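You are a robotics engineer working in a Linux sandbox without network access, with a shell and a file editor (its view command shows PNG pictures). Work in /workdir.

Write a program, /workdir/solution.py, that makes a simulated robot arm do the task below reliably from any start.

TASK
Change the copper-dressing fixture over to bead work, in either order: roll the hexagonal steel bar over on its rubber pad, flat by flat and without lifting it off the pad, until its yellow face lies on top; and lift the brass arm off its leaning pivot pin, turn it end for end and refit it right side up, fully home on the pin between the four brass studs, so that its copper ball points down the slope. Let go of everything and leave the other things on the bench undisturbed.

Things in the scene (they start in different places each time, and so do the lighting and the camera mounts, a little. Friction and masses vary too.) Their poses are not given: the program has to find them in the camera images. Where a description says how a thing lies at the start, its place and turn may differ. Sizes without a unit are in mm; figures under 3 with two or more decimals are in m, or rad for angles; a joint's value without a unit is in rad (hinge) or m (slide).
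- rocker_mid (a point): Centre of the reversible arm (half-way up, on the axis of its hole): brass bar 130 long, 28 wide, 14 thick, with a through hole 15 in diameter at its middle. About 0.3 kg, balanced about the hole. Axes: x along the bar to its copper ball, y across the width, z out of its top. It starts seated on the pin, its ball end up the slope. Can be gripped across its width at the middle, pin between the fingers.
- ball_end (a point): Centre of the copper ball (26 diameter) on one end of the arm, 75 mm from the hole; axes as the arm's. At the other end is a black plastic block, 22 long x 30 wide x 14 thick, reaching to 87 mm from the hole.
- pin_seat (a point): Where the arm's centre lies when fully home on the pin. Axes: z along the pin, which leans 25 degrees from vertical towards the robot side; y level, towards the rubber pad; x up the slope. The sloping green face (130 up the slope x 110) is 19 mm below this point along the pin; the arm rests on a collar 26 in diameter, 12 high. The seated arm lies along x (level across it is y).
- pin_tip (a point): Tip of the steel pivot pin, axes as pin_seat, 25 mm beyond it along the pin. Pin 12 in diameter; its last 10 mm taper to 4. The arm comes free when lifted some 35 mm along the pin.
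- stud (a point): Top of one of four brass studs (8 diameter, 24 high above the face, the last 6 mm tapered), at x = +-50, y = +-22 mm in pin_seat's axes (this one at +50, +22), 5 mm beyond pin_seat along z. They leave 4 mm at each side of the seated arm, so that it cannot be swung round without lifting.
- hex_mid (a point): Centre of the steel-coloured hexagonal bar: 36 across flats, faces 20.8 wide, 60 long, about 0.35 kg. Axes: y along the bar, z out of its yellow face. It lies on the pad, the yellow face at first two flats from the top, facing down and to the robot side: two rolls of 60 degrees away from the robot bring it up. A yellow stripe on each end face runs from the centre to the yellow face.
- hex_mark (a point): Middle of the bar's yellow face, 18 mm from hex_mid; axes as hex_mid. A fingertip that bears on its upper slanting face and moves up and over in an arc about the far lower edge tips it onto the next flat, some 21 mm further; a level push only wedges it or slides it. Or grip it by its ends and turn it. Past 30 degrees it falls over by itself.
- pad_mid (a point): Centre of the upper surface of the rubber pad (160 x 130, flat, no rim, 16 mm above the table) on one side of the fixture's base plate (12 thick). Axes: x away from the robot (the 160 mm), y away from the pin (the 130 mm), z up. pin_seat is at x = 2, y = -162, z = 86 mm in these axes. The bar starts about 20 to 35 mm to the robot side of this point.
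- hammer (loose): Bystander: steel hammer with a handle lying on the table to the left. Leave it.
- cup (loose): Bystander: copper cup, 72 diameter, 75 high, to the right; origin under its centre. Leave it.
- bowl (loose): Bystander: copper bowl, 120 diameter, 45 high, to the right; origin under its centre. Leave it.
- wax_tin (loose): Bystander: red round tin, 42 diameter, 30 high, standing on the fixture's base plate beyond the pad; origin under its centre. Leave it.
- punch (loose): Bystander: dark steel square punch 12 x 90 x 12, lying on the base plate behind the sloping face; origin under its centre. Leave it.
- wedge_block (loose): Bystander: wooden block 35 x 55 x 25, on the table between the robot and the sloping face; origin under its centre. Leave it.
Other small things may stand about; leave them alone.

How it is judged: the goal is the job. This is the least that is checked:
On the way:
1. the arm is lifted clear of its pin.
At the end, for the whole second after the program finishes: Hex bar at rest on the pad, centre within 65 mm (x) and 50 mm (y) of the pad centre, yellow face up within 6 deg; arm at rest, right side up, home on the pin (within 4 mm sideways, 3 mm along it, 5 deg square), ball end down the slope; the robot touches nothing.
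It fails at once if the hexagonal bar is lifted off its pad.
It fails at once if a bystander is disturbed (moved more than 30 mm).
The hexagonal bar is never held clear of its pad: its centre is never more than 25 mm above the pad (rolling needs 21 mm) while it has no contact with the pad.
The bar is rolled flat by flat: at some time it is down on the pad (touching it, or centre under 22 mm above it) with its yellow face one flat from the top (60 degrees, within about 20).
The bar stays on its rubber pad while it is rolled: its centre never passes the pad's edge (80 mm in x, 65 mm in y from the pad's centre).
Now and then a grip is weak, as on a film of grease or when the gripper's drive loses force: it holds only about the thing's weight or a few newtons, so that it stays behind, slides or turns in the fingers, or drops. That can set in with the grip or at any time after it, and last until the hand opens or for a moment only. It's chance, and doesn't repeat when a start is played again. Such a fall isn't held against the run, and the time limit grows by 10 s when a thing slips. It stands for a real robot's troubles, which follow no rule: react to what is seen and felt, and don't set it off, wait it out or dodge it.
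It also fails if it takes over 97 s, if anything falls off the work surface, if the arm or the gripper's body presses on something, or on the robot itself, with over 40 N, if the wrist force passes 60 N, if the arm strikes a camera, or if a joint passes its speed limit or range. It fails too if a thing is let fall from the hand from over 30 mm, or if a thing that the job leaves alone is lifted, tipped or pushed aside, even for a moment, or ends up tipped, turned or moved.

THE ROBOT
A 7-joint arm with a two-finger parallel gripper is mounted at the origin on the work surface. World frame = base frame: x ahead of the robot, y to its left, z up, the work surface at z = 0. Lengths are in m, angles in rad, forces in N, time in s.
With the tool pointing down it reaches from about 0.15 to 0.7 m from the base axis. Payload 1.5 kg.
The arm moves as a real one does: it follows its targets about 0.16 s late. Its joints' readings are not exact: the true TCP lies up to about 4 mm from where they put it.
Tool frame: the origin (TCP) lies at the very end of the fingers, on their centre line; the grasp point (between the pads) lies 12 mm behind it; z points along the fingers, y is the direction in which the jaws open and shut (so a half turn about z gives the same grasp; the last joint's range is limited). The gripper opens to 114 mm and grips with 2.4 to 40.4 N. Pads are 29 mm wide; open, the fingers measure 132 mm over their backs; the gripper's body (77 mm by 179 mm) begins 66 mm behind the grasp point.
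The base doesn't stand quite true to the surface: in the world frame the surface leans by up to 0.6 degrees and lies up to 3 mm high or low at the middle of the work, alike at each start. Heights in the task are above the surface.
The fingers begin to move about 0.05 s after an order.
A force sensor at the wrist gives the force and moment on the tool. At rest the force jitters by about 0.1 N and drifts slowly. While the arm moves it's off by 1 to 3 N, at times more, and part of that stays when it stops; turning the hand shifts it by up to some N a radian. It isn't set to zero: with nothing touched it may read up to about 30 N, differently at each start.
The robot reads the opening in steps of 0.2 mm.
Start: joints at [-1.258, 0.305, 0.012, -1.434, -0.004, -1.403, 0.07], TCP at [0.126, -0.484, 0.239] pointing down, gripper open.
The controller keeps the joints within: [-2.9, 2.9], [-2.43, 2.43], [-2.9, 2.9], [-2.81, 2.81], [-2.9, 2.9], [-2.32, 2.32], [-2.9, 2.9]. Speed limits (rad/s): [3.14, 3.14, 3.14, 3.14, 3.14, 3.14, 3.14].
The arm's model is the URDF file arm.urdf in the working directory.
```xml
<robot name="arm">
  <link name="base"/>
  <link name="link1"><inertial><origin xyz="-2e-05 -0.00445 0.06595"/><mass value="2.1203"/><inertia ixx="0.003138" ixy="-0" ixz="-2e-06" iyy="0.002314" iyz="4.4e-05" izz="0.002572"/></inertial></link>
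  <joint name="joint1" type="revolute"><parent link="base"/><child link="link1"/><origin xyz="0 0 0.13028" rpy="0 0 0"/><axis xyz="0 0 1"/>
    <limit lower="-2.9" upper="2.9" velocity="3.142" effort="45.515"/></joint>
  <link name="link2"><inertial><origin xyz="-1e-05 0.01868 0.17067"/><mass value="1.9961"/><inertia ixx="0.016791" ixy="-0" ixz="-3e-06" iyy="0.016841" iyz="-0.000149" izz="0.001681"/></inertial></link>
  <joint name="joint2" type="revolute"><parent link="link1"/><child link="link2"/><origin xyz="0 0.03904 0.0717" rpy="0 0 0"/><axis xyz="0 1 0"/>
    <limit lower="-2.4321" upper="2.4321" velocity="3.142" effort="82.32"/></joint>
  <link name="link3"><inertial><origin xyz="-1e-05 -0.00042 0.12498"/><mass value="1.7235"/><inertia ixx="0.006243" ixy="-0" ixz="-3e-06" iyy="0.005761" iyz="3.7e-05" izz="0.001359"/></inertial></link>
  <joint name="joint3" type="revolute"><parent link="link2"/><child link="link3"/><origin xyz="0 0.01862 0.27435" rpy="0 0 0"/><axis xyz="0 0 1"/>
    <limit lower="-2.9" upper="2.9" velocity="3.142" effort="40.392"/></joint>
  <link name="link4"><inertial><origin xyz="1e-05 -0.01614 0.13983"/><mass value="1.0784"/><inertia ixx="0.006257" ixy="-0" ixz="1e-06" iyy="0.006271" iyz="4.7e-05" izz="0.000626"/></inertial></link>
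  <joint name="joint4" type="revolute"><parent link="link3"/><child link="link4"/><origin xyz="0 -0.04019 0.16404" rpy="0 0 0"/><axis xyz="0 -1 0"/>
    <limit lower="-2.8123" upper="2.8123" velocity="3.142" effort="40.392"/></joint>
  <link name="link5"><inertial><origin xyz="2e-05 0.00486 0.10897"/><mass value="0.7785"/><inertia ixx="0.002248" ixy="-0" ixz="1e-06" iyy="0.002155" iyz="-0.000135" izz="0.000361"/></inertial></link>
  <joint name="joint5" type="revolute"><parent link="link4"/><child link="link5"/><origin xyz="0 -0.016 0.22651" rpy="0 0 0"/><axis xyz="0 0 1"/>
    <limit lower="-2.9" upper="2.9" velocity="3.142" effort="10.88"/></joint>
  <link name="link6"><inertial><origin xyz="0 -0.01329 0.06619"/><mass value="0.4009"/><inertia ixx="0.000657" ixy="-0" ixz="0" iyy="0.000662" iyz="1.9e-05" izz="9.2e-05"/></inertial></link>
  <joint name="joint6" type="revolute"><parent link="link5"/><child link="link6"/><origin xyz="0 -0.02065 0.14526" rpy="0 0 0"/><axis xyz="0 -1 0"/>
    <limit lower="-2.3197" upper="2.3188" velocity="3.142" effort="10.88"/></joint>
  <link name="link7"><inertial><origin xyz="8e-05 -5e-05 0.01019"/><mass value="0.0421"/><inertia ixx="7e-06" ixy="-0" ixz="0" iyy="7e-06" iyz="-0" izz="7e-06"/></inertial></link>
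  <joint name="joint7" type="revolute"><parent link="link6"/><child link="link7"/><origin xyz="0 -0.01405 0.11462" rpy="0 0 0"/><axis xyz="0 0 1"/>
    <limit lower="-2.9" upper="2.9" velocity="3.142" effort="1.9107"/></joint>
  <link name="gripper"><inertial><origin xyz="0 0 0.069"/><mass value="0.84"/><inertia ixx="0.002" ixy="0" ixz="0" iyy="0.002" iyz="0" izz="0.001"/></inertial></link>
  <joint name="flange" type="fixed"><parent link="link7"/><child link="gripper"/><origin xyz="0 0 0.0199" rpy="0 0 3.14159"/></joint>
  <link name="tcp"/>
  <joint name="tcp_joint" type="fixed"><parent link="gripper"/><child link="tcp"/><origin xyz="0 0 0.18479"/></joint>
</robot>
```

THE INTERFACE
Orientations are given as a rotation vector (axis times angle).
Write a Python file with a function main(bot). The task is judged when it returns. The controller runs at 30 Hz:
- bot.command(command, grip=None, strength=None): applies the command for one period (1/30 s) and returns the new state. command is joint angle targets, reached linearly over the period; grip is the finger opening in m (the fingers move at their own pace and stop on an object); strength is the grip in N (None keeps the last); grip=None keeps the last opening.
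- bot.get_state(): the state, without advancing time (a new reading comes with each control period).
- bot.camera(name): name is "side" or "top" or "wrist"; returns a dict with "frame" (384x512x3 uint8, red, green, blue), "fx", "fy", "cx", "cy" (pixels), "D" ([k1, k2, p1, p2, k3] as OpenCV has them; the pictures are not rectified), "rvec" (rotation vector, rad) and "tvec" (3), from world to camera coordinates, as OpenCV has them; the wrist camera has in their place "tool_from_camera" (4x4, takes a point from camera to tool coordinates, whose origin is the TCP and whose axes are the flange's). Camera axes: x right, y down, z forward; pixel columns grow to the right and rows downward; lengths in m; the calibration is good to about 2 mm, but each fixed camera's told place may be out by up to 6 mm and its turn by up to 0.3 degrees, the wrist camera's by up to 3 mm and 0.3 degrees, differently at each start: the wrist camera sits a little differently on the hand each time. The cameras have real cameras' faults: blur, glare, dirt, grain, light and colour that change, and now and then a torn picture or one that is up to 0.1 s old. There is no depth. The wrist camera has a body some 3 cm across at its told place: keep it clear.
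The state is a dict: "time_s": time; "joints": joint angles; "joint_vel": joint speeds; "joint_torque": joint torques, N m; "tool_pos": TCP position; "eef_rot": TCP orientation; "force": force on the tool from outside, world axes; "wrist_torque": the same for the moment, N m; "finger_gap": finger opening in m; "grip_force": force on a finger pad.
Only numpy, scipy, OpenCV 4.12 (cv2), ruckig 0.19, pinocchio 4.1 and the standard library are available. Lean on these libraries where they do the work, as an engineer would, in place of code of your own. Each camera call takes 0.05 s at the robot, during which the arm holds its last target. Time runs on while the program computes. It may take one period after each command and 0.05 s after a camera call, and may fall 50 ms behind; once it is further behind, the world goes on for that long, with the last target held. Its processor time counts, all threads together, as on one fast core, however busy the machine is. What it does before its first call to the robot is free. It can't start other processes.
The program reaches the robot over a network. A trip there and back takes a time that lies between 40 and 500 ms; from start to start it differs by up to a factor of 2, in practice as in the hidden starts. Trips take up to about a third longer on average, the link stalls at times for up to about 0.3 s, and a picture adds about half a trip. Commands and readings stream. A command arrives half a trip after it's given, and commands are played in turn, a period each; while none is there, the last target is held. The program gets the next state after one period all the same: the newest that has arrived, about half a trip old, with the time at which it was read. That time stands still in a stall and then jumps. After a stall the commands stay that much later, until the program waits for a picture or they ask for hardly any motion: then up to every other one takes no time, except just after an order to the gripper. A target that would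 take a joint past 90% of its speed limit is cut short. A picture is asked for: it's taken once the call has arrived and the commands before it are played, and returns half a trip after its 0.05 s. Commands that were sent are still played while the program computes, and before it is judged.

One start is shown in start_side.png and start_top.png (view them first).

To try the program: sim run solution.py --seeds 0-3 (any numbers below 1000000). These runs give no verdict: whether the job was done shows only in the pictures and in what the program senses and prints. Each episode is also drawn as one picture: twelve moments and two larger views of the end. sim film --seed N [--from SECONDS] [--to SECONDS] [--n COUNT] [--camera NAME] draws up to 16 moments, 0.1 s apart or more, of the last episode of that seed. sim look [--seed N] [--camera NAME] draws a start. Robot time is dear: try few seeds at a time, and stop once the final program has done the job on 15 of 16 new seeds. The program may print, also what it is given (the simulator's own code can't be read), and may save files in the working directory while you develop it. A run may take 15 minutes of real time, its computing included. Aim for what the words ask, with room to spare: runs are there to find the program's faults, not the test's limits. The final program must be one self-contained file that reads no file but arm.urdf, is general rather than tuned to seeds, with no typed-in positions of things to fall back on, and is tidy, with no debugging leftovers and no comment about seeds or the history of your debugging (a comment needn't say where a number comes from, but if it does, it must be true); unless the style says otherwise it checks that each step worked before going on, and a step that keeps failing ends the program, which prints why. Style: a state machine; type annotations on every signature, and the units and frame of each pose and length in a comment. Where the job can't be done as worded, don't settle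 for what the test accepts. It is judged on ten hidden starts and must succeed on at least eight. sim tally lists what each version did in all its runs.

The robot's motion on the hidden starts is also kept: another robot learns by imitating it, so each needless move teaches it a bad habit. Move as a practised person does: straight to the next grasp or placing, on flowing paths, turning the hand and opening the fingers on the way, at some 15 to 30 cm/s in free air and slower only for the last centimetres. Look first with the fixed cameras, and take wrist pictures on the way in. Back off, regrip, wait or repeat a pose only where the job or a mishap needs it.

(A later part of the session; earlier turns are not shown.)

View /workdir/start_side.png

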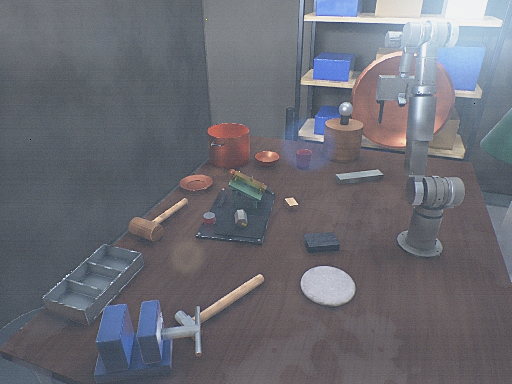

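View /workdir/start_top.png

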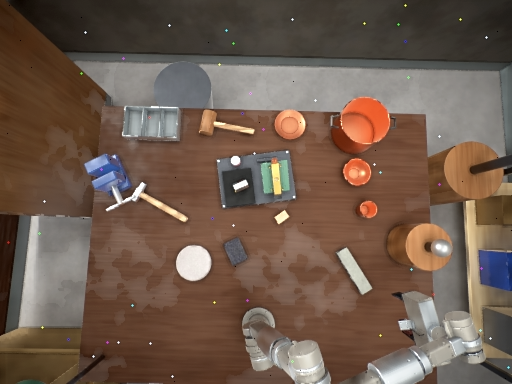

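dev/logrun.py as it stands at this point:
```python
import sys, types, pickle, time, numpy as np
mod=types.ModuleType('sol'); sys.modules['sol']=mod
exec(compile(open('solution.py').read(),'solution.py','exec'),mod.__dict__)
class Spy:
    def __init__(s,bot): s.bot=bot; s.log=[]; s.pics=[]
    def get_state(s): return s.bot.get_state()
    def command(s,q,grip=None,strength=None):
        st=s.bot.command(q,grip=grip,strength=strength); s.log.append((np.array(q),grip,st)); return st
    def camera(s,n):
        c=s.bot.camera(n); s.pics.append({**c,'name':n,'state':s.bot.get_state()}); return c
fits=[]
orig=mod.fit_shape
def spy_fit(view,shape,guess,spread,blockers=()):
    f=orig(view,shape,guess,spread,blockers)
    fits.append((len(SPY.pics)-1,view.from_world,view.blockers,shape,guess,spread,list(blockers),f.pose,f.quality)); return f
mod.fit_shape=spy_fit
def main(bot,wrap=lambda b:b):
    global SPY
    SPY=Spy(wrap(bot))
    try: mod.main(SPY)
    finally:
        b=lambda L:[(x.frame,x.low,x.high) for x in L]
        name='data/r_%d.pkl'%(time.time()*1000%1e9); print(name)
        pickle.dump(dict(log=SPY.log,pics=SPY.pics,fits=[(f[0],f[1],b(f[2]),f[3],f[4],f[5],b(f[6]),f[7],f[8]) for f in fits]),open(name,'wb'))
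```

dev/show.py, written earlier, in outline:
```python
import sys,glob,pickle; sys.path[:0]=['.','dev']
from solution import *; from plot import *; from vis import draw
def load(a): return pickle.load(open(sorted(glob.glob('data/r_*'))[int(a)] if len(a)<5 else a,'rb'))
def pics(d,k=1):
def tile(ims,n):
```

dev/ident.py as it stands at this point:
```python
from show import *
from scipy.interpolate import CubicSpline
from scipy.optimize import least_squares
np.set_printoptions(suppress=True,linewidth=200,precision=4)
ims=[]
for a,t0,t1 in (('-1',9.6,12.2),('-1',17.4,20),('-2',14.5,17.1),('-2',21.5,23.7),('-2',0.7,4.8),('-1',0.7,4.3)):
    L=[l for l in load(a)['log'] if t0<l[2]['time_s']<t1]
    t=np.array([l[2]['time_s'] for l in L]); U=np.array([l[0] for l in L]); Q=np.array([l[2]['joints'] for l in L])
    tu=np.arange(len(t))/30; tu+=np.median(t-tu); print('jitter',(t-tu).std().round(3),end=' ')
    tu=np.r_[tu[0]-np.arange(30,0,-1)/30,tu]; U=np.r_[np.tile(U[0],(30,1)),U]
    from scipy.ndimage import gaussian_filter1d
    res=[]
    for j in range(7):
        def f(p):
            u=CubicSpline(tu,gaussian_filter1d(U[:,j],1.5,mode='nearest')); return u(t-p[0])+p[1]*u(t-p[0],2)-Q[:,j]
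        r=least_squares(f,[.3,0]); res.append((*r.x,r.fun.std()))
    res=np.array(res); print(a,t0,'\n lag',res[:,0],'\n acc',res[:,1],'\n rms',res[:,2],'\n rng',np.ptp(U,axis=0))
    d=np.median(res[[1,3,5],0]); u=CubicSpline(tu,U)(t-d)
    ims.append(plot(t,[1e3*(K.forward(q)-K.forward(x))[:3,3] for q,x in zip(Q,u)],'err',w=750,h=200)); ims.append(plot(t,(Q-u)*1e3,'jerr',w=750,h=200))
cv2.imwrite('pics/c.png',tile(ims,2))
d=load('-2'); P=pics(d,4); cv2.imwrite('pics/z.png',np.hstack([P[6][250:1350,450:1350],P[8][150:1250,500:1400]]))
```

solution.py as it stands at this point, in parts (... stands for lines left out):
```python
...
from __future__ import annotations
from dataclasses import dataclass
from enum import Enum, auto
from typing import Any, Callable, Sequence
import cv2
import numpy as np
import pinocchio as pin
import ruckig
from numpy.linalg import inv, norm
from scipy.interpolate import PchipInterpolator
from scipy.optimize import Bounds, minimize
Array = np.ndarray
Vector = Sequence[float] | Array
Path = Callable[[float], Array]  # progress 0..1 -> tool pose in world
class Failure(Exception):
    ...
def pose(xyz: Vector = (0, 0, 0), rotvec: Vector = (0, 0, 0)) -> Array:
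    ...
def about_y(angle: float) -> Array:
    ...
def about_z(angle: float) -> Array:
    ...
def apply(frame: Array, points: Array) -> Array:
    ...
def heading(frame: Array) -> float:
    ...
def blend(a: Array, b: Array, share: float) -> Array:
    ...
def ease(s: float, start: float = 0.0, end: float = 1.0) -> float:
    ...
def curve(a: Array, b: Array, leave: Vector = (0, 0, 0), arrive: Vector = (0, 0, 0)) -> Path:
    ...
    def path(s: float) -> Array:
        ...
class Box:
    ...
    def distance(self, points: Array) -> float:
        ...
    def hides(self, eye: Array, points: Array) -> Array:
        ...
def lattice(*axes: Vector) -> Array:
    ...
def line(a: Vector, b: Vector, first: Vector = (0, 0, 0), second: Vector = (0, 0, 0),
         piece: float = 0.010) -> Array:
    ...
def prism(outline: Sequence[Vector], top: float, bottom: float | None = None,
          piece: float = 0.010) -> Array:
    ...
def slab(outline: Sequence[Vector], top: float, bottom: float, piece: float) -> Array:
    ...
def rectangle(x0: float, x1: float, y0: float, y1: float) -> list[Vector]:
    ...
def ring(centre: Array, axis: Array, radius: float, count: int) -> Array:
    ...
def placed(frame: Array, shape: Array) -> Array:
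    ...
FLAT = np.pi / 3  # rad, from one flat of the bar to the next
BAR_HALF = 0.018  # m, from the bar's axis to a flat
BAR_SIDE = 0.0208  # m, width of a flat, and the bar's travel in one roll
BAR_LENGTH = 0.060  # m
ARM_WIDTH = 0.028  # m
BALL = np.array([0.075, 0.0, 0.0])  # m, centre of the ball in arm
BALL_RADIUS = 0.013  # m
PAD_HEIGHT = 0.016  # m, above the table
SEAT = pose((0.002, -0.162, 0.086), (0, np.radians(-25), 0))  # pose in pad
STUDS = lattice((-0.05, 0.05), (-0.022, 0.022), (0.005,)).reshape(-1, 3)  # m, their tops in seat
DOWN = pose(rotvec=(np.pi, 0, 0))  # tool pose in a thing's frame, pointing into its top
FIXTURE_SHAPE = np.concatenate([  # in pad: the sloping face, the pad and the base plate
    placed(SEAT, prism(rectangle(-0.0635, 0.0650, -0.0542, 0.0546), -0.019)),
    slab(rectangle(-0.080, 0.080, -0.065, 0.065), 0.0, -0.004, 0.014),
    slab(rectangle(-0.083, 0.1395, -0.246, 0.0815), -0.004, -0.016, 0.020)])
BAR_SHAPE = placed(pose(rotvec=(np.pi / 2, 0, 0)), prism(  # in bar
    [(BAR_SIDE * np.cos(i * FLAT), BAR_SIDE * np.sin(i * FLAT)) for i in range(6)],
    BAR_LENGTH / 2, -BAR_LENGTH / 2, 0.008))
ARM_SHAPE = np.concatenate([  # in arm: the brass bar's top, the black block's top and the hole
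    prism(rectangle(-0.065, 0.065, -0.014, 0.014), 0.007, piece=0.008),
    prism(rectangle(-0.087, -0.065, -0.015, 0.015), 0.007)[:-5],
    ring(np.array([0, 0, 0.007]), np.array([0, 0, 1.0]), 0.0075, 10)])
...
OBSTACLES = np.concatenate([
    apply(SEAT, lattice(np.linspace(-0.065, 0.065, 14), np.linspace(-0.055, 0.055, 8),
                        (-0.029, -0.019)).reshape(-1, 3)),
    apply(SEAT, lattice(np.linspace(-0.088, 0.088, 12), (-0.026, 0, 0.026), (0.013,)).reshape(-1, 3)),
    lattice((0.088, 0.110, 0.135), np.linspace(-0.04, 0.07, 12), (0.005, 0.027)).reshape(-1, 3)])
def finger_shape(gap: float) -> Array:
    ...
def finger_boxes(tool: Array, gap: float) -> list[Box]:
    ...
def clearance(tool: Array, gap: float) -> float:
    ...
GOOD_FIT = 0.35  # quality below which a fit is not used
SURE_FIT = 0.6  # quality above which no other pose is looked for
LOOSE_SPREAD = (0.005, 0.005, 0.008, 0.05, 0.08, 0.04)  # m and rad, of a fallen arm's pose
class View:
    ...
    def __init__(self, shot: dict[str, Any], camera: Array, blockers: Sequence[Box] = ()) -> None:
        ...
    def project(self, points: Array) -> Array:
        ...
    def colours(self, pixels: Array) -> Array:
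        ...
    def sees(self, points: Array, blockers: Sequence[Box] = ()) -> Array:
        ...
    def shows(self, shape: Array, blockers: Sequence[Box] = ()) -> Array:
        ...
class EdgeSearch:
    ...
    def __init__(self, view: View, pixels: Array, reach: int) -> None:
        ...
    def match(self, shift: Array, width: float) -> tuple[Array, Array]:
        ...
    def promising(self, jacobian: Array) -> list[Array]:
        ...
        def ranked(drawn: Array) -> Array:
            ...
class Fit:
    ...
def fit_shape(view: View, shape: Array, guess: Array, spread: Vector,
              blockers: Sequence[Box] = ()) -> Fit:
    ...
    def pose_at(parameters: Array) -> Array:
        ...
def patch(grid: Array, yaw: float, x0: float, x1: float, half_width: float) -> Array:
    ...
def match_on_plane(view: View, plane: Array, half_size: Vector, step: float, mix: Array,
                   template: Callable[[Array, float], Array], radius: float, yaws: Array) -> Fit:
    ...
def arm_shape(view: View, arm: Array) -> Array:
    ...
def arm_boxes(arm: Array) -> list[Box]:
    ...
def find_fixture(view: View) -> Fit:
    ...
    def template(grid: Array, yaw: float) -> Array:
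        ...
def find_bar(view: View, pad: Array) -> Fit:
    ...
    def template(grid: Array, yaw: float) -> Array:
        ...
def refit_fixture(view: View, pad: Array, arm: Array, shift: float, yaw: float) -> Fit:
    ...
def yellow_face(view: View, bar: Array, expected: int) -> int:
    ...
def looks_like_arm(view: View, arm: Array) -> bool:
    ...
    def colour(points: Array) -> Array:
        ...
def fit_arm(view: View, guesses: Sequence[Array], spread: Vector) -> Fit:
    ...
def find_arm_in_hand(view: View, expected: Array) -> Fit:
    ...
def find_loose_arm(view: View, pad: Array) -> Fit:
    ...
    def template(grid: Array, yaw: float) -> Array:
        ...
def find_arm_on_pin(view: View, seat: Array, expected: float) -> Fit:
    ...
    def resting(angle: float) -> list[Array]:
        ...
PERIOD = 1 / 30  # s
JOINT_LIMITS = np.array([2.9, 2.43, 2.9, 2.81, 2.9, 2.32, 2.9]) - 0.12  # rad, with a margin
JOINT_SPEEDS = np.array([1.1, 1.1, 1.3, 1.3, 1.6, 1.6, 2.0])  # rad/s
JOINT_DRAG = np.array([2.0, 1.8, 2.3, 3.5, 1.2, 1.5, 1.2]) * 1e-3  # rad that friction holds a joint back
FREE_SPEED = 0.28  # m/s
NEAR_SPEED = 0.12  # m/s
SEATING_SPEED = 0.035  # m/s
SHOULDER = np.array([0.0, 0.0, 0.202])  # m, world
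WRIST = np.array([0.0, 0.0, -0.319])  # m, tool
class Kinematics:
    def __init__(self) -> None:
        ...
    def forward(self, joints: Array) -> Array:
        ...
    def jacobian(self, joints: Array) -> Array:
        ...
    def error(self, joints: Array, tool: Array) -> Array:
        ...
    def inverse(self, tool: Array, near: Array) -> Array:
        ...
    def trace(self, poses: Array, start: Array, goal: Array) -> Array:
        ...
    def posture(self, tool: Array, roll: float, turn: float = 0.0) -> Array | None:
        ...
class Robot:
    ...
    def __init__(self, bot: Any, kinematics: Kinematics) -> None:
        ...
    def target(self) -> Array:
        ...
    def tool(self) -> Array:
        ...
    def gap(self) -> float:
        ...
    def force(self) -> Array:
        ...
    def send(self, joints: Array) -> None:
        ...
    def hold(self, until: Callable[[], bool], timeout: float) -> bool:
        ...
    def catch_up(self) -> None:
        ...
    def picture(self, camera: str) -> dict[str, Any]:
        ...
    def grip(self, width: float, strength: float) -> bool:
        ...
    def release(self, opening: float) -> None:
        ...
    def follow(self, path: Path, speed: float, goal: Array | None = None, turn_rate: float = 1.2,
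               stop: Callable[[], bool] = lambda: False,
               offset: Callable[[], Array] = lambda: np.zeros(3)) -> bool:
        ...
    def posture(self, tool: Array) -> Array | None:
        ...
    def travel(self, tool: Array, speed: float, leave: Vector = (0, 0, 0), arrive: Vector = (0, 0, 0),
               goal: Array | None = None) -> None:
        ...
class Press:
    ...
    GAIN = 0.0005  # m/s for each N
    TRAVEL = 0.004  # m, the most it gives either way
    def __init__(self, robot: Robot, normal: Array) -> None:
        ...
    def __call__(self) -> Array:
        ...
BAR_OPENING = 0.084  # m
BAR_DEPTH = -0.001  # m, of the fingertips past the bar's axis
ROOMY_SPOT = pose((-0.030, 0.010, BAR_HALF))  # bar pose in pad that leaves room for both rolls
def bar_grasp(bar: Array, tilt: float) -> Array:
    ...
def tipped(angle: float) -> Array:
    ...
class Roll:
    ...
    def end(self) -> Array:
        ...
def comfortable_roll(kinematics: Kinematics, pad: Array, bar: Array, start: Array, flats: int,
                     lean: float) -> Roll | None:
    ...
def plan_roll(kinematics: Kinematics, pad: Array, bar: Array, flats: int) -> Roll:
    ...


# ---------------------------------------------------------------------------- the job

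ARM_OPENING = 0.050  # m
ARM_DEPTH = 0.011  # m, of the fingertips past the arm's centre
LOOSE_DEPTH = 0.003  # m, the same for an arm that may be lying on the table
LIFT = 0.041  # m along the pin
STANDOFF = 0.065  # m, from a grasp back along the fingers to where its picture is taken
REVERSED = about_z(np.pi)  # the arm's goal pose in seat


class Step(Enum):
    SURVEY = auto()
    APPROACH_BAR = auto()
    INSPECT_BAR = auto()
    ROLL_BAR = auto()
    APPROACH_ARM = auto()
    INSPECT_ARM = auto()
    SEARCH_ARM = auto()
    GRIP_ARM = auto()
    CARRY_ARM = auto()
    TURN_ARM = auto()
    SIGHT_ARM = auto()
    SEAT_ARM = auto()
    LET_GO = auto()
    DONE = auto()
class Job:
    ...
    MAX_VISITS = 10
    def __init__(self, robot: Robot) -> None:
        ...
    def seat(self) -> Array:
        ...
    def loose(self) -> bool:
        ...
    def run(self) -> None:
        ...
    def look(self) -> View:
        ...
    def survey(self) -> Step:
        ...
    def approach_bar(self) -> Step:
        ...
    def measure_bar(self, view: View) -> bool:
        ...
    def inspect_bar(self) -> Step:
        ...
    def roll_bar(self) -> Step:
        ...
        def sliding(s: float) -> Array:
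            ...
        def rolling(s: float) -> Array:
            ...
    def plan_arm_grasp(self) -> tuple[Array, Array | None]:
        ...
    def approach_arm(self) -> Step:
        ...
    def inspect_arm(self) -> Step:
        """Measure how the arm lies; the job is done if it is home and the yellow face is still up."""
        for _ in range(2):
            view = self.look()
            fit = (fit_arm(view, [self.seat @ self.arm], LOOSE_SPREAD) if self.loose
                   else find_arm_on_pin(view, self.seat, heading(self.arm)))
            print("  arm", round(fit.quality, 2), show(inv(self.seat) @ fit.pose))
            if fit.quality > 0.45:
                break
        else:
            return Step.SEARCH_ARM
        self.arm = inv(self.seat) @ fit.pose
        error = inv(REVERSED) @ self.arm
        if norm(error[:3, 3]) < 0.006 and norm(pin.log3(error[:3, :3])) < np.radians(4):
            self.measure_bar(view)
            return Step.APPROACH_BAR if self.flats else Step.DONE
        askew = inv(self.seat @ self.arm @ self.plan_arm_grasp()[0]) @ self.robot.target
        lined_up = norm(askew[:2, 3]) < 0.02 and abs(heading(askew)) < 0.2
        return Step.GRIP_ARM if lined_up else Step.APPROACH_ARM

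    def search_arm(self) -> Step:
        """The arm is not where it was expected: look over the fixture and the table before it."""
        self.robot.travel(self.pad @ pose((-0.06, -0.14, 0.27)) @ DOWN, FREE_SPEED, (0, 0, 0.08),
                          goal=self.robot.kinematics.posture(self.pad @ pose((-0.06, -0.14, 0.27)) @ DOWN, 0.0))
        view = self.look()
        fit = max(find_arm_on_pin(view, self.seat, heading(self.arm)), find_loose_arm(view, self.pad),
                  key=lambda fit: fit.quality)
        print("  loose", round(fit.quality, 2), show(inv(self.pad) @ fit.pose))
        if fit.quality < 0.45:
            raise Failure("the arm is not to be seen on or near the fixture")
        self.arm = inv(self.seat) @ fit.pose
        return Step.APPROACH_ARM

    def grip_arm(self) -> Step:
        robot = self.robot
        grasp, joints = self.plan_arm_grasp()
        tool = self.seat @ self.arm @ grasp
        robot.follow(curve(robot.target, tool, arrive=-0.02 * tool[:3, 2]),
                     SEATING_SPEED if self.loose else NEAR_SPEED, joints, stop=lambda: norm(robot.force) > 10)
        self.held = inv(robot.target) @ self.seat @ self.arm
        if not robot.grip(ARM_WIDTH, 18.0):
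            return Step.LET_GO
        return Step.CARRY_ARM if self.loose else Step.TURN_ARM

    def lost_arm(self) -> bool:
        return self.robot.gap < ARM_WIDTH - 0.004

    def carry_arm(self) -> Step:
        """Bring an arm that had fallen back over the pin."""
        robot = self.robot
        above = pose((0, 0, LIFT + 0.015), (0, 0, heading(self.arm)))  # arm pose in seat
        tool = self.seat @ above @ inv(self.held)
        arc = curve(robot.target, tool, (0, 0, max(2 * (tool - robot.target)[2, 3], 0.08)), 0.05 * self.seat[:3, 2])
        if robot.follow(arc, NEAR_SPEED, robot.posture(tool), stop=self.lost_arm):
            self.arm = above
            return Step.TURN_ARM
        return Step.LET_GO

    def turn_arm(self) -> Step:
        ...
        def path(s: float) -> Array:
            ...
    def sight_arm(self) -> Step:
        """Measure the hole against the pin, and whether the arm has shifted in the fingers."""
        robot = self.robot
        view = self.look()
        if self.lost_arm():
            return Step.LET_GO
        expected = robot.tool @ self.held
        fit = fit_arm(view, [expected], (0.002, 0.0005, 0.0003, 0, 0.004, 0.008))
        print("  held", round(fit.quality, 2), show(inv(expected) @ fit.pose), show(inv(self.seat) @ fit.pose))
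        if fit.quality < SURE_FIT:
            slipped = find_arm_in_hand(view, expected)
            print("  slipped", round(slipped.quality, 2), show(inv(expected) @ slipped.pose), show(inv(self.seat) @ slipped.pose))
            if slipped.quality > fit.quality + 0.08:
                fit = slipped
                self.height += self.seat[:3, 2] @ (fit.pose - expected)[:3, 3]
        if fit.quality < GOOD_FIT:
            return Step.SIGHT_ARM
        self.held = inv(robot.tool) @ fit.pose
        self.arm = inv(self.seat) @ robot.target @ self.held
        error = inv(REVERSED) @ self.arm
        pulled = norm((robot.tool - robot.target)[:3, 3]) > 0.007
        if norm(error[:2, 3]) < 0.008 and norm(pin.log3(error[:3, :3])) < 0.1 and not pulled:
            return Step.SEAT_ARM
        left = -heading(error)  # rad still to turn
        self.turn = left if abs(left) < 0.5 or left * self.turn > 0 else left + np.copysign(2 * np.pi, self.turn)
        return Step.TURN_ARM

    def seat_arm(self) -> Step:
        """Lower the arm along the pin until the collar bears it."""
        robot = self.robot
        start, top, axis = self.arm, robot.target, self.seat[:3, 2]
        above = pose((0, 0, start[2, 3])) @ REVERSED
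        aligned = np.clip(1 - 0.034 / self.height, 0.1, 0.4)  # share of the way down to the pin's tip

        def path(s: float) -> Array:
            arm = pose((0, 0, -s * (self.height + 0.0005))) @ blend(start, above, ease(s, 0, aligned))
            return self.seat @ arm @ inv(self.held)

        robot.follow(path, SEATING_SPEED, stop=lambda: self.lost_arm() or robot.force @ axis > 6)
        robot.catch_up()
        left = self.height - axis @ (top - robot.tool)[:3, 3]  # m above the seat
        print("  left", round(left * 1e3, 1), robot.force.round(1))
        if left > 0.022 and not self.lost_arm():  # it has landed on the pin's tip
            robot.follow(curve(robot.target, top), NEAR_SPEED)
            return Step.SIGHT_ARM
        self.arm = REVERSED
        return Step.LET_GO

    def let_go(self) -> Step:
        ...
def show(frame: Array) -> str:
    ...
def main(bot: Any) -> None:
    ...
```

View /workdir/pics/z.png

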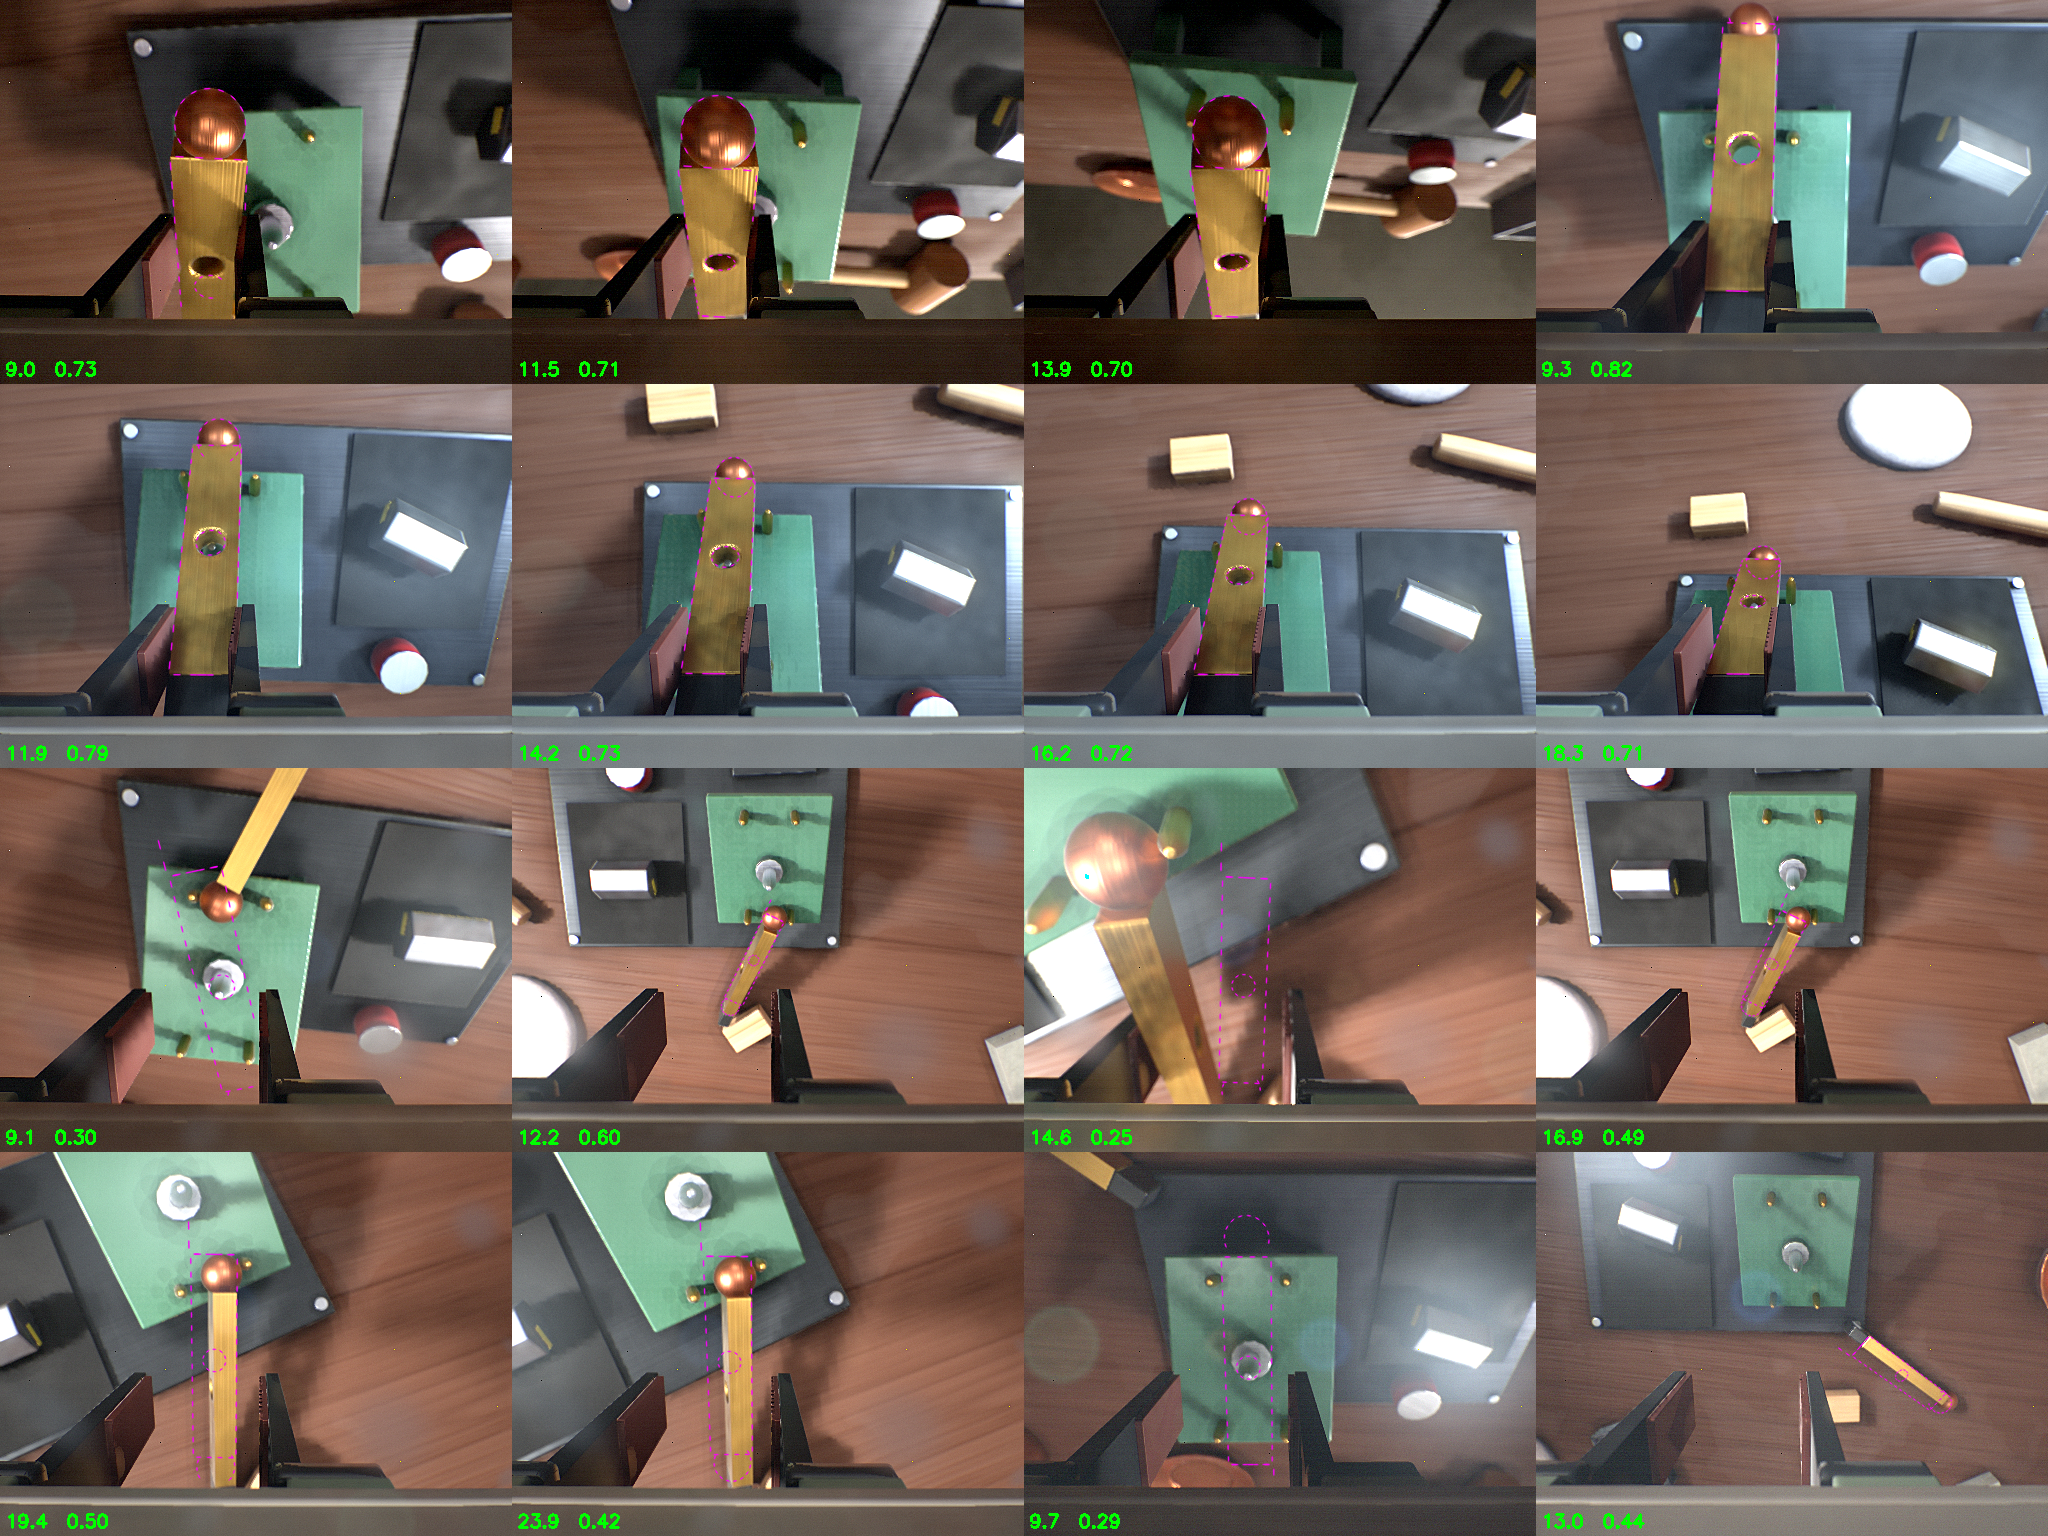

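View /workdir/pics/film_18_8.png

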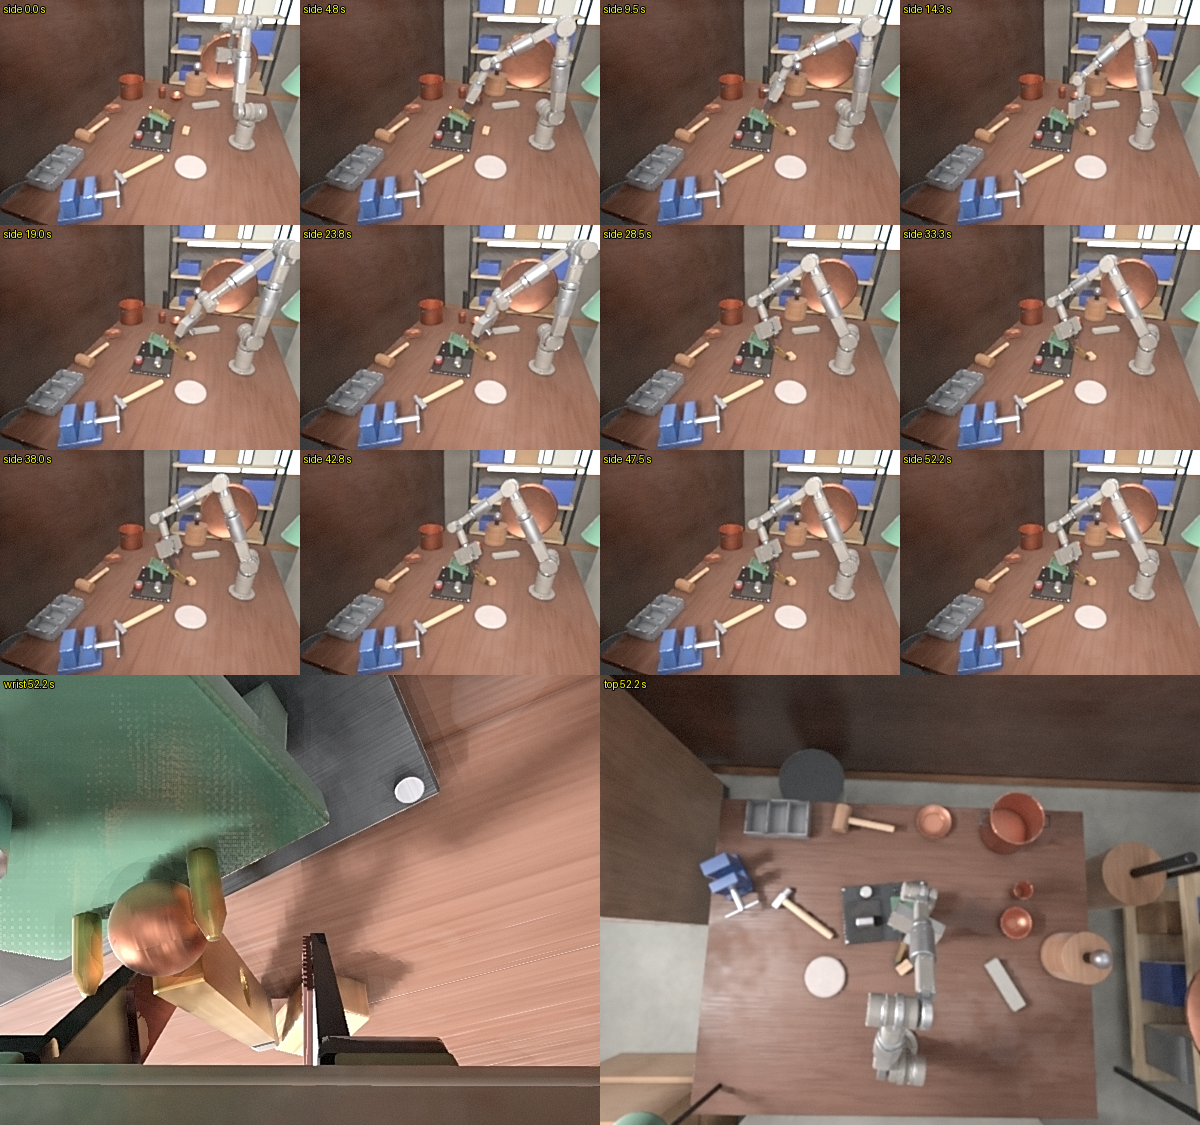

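```bash
cd /workdir; python - <<'E'
s=open('solution.py').read()
def rep(a,b):
    global s
    assert a in s,a
    s=s.replace(a,b)
rep("""            if fit.quality > 0.45:
                break""","""            if fit.quality > (SURE_FIT if self.loose else 0.45):
                break""")
rep("""        if fit.quality < 0.45:
            raise Failure("the arm is not to be seen on or near the fixture")""","""        if fit.quality < SURE_FIT or (inv(self.pad) @ fit.pose)[2, 3] < -PAD_HEIGHT:
            raise Failure("the arm has fallen and is not to be seen lying flat side up near the fixture")""")
rep("""        left = -heading(error)""","""        if norm(seen[:2]) < 0.006 and seen[2] < FREE_HEIGHT:  # it has slid onto the pin: set it down, grip afresh
            self.lower(curve(robot.target, pose(-max(seen[2] - 0.012, 0.001) * self.seat[:3, 2]) @ robot.target))
            self.arm = about_z(heading(self.arm))
            return Step.LET_GO
        left = -heading(error)""")
rep("""        error = inv(REVERSED) @ self.arm
        pulled =""","""        seen = (inv(self.seat) @ fit.pose)[:3, 3]  # m, the arm's centre in seat
        error = inv(REVERSED) @ self.arm
        pulled =""")
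rep("""        robot.follow(path, SEATING_SPEED, stop=lambda: self.lost_arm() or robot.force @ axis > 6)
        robot.catch_up()
""","""        self.lower(path)
""")
rep('''    def carry_arm(''','''    def lower(self, path: Path) -> None:
        """Take the arm down the pin, stopping early if it is lost or comes to bear on something."""
        self.robot.follow(path, SEATING_SPEED, stop=lambda: self.lost_arm() or self.robot.force @ self.seat[:3, 2] > 6)
        self.robot.catch_up()

    def carry_arm(''')
rep("1 - 0.034 / self.height","1 - FREE_HEIGHT / self.height")
rep("LIFT = 0.041  # m along the pin","FREE_HEIGHT = 0.032  # m along the pin, at which the arm's underside is level with the pin's tip\nLIFT = 0.040  # m along the pin")
rep("ARM_WIDTH, 18.0","ARM_WIDTH, 20.0")
open('solution.py','w').write(s)
E
timeout 2500 sim run dev/logrun.py --seeds 8-15 > /tmp/o; grep -E "^seed.*ran|peaks|top|held|slipped|left|arm |roll|Done|Stopp|data/|Error|loose" /tmp/o; python - <<'E'
import sys; sys.path.insert(0,'dev')
from show import *
import re
fs=re.findall(r'data/r_\d+.pkl',open('/tmp/o').read())
cv2.imwrite('pics/c.png',np.vstack([curves(load(f))[0] for f in fs]))
E
```

View /workdir/pics/c.png

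```text
seed 8: ran (28.36 s, 0.22 s of it while the program computed)
  peaks (forces smoothed over 0.04 s; joint_speed as a share of its limit): {'wrist_N': 25.91, 'joint_speed': 0.64}
      top 0.84 0.92 0.96 [464.3 139.5  16. ] [0.  0.  6.5] [-6.  0. 18.] [ 0.  0. -0.] [-0.6  0.2  0.2] [-0.   0.   0.1]
      roll -30 [0. 0. 0.] [ 0.  0. -0.] 1
      roll -30 [0. 0. 0.] [-0. -0.  0.] 1
      arm 0.86 [-1.6 -0.2  0.2] [ 0.1 -0.1 -0.1]
      held 0.62 [ 1.4 -0.1  0. ] [-0.  -0.  -0.1] [-5.9 -1.  40.3] [ -0.6   0.8 179.9]
      left 0.3 [-10.3  -0.3   8.1]
      arm 0.73 [-0.5  0.3 -0. ] [-4.000e-01 -1.000e-01 -1.797e+02]
    Done: the yellow face is up and the arm is home with its ball down the slope.
    data/r_226509009.pkl
seed 9: ran (30.95 s, 0.29 s of it while the program computed)
  peaks (forces smoothed over 0.04 s; joint_speed as a share of its limit): {'wrist_N': 8.92, 'joint_speed': 0.64}
      top 0.67 0.91 0.93 [563.8  95.2  16. ] [0.  0.  7.8] [ 40. -10.  18.] [  0.  -0. -18.] [ 1.4 -0.4  0.1] [0.  0.1 0. ]
      roll -30 [-50.1  -2.1   0.2] [-0.   0.  14.6] 1
      arm 0.81 [-1.9 -0.4 -0.1] [ 0.1 -0.2  0. ]
      arm 0.77 [-2.  -1.3  0.3] [ 1.   0.  -0.1]
      arm 0.78 [-1.4 -1.4 -0.2] [ 0.1 -0.1  0.1]
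      held 0.69 [-0.4 -0.3  0.3] [-0.  -0.2 -0.1] [-2.2 -1.  40.7] [  1.1  -0.5 179.9]
      left 0.1 [-3.   0.1  4.8]
      arm 0.77 [-1.4 -0.6  1.3] [-1.000e-01 -1.000e-01 -1.787e+02]
    Done: the yellow face is up and the arm is home with its ball down the slope.
    data/r_226524367.pkl
seed 10: ran (28.52 s, 0.15 s of it while the program computed)
  peaks (forces smoothed over 0.04 s; joint_speed as a share of its limit): {'wrist_N': 15.67, 'joint_speed': 0.64}
      top 0.86 0.92 0.92 [545.   44.5  16. ] [ 0.  -0.  -8.5] [-18. -10.  18.] [ 0.  0. 15.] [-1.4  0.9  1.9] [-0. -0. -0.]
      roll -30 [ 0. -0.  0.] [ 0. -0. -0.] 1
      roll -30 [0. 0. 0.] [ 0. -0.  0.] 1
      arm 0.87 [-1.6 -0.5  0.5] [ 0.1 -0.1  0. ]
      held 0.64 [0.7 0.1 0.2] [ 0.  -0.1 -0. ] [ 0.1 -0.6 40.1] [  0.3  -0.3 179.7]
      left 0.6 [-3.3  1.   8.1]
      arm 0.72 [0.3 0.4 0. ] [ 0.000e+00 -1.000e-01 -1.795e+02]
    Done: the yellow face is up and the arm is home with its ball down the slope.
    data/r_226515410.pkl
seed 11: ran (30.01 s, 0.15 s of it while the program computed)
  peaks (forces smoothed over 0.04 s; joint_speed as a share of its limit): {'wrist_N': 23.97, 'joint_speed': 0.65}
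      top 0.86 0.92 0.94 [548.9 195.   16. ] [ 0.  -0.  -9.7] [-38. -20.  18.] [ 0.  0. 15.] [1.2 1.5 1.8] [-0.   0.1  0.1]
      roll -30 [-0.  0.  0.] [0. 0. 0.] 1
      roll -30 [0. 0. 0.] [ 0. -0. -0.] 1
      arm 0.85 [-1.6  0.   0.1] [ 0.1 -0.   0.1]
      held 0.76 [ 1.1 -0.2  0.1] [-0.  -0.   0.1] [-2.2 -2.  39.6] [  -0.4   -0.2 -179.9]
      left 0.2 [-1.9  0.3  4. ]
      arm 0.82 [-2.7  0.4  1.8] [ 2.000e-01 -1.000e-01 -1.794e+02]
    Done: the yellow face is up and the arm is home with its ball down the slope.
    data/r_226511813.pkl
seed 12: ran (28.4 s, 0.21 s of it while the program computed)
  peaks (forces smoothed over 0.04 s; joint_speed as a share of its limit): {'wrist_N': 9.31, 'joint_speed': 0.64}
      top 0.85 0.91 0.9 [527.9  95.4  16. ] [ 0. -0. -7.] [-18.  10.  18.] [  0.  -0. -18.] [ 0.  -1.  -1.5] [ 0. -0.  0.]
      roll -30 [-5.4 -1.8 -0.1] [-0.  0.  9.] 1
      roll -30 [0. 0. 0.] [ 0. -0.  0.] 1
      arm 0.84 [-1.9  0.3  0.2] [ 0.1 -0.   0.1]
      held 0.6 [ 0.1 -0.1  0.1] [ 0.  -0.1 -0.1] [-0.9 -0.8 43.2] [  1.7  -0.8 179.7]
      left 0.3 [-5.5  0.9  8.2]
      arm 0.68 [-0.7  0.6  1.7] [0.000e+00 1.000e-01 1.798e+02]
    Done: the yellow face is up and the arm is home with its ball down the slope.
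    data/r_226555423.pkl
seed 13: ran (28.12 s, 0.16 s of it while the program computed)
  peaks (forces smoothed over 0.04 s; joint_speed as a share of its limit): {'wrist_N': 11.25, 'joint_speed': 0.64}
      top 0.84 0.91 0.98 [620.3  70.6  16. ] [ 0.  -0.  -5.4] [-34.  12.  18.] [ 0.  0. 12.] [ 1.8 -0.1 -0.8] [0.  0.1 0.1]
      roll -30 [ 0. -0.  0.] [0. 0. 0.] 1
      roll -35 [0. 0. 0.] [ 0.  0. -0.] 1
      arm 0.84 [-1.6 -0.2  0.8] [ 0.1 -0.  -0.1]
      held 0.66 [ 1.2 -0.   0.2] [ 0.  -0.1 -0.1] [-2.2 -2.1 40.6] [  1.2  -1.1 179.9]
      left 1.1 [-5.1  0.4  7.3]
      arm 0.71 [-1.5 -1.1  1.9] [ 1.000e-01 -1.000e-01 -1.796e+02]
    Done: the yellow face is up and the arm is home with its ball down the slope.
    data/r_226558485.pkl
seed 14: ran (26.67 s, 0.13 s of it while the program computed)
  peaks (forces smoothed over 0.04 s; joint_speed as a share of its limit): {'wrist_N': 13.75, 'joint_speed': 0.65}
      top 0.82 0.91 0.94 [520.    3.8  16. ] [0.  0.  8.4] [-12. -14.  18.] [0. 0. 9.] [1.  0.8 0.2] [-0.  0. -0.]
      roll -30 [0. 0. 0.] [-0. -0.  0.] 1
      roll -30 [0. 0. 0.] [-0.  0.  0.] 1
      arm 0.82 [-2.  -0.1  0.1] [ 0.  -0.1  0. ]
      held 0.63 [ 0.5 -0.2  0.2] [ 0.  -0.1 -0.1] [-1.5  0.  41.6] [  1.5  -1.6 179.9]
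      left 0.4 [-3.2  0.7  4.7]
      arm 0.71 [-1.5 -1.2  1.8] [-0.00e+00  1.00e-01  1.79e+02]
    Done: the yellow face is up and the arm is home with its ball down the slope.
    data/r_226560922.pkl
seed 15: ran (35.98 s, 0.62 s of it while the program computed)
  peaks (forces smoothed over 0.04 s; joint_speed as a share of its limit): {'wrist_N': 19.16, 'joint_speed': 0.64}
      top 0.87 0.92 0.86 [602.6 131.9  16. ] [  0.   -0.  -10.1] [ 0.  6. 18.] [ 0. -0. -0.] [-2.1 -0.4 -1.4] [-0.  -0.1  0. ]
      roll -35 [0. 0. 0.] [ 0.  0. -0.] 1
      roll -40 [-0.  0.  0.] [-0.  0.  0.] 1
      arm 0.83 [-1.6 -0.4  0.8] [ 0.1 -0.1 -0. ]
      held 0.57 [ 1.  -0.1  0.2] [ 0.  -0.1 -0.1] [-3.6 -2.7 40.6] [  1.   -0.4 179.8]
      slipped 0.79 [ 1.1 -0.8  2.2] [ 0.1 -2.1 -0.3] [-3.7 -2.  42.6] [  4.1  -0.4 179.6]
      left 2.8 [-11.5   1.2  16.8]
      arm 0.68 [-2.5 -0.8  1.8] [-0.00e+00 -1.00e-01 -1.76e+02]
      held 0.73 [ 1.1 -0.1  0.2] [-0.  -0.1 -0.2] [-0.2  0.2 39.3] [  0.6  -0.2 179.9]
      left 1.9 [-8.4  1.1 12.8]
      arm 0.69 [-2.  -0.5  1.6] [-1.000e-01 -1.000e-01 -1.785e+02]
    Done: the yellow face is up and the arm is home with its ball down the slope.
    data/r_226578914.pkl
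```

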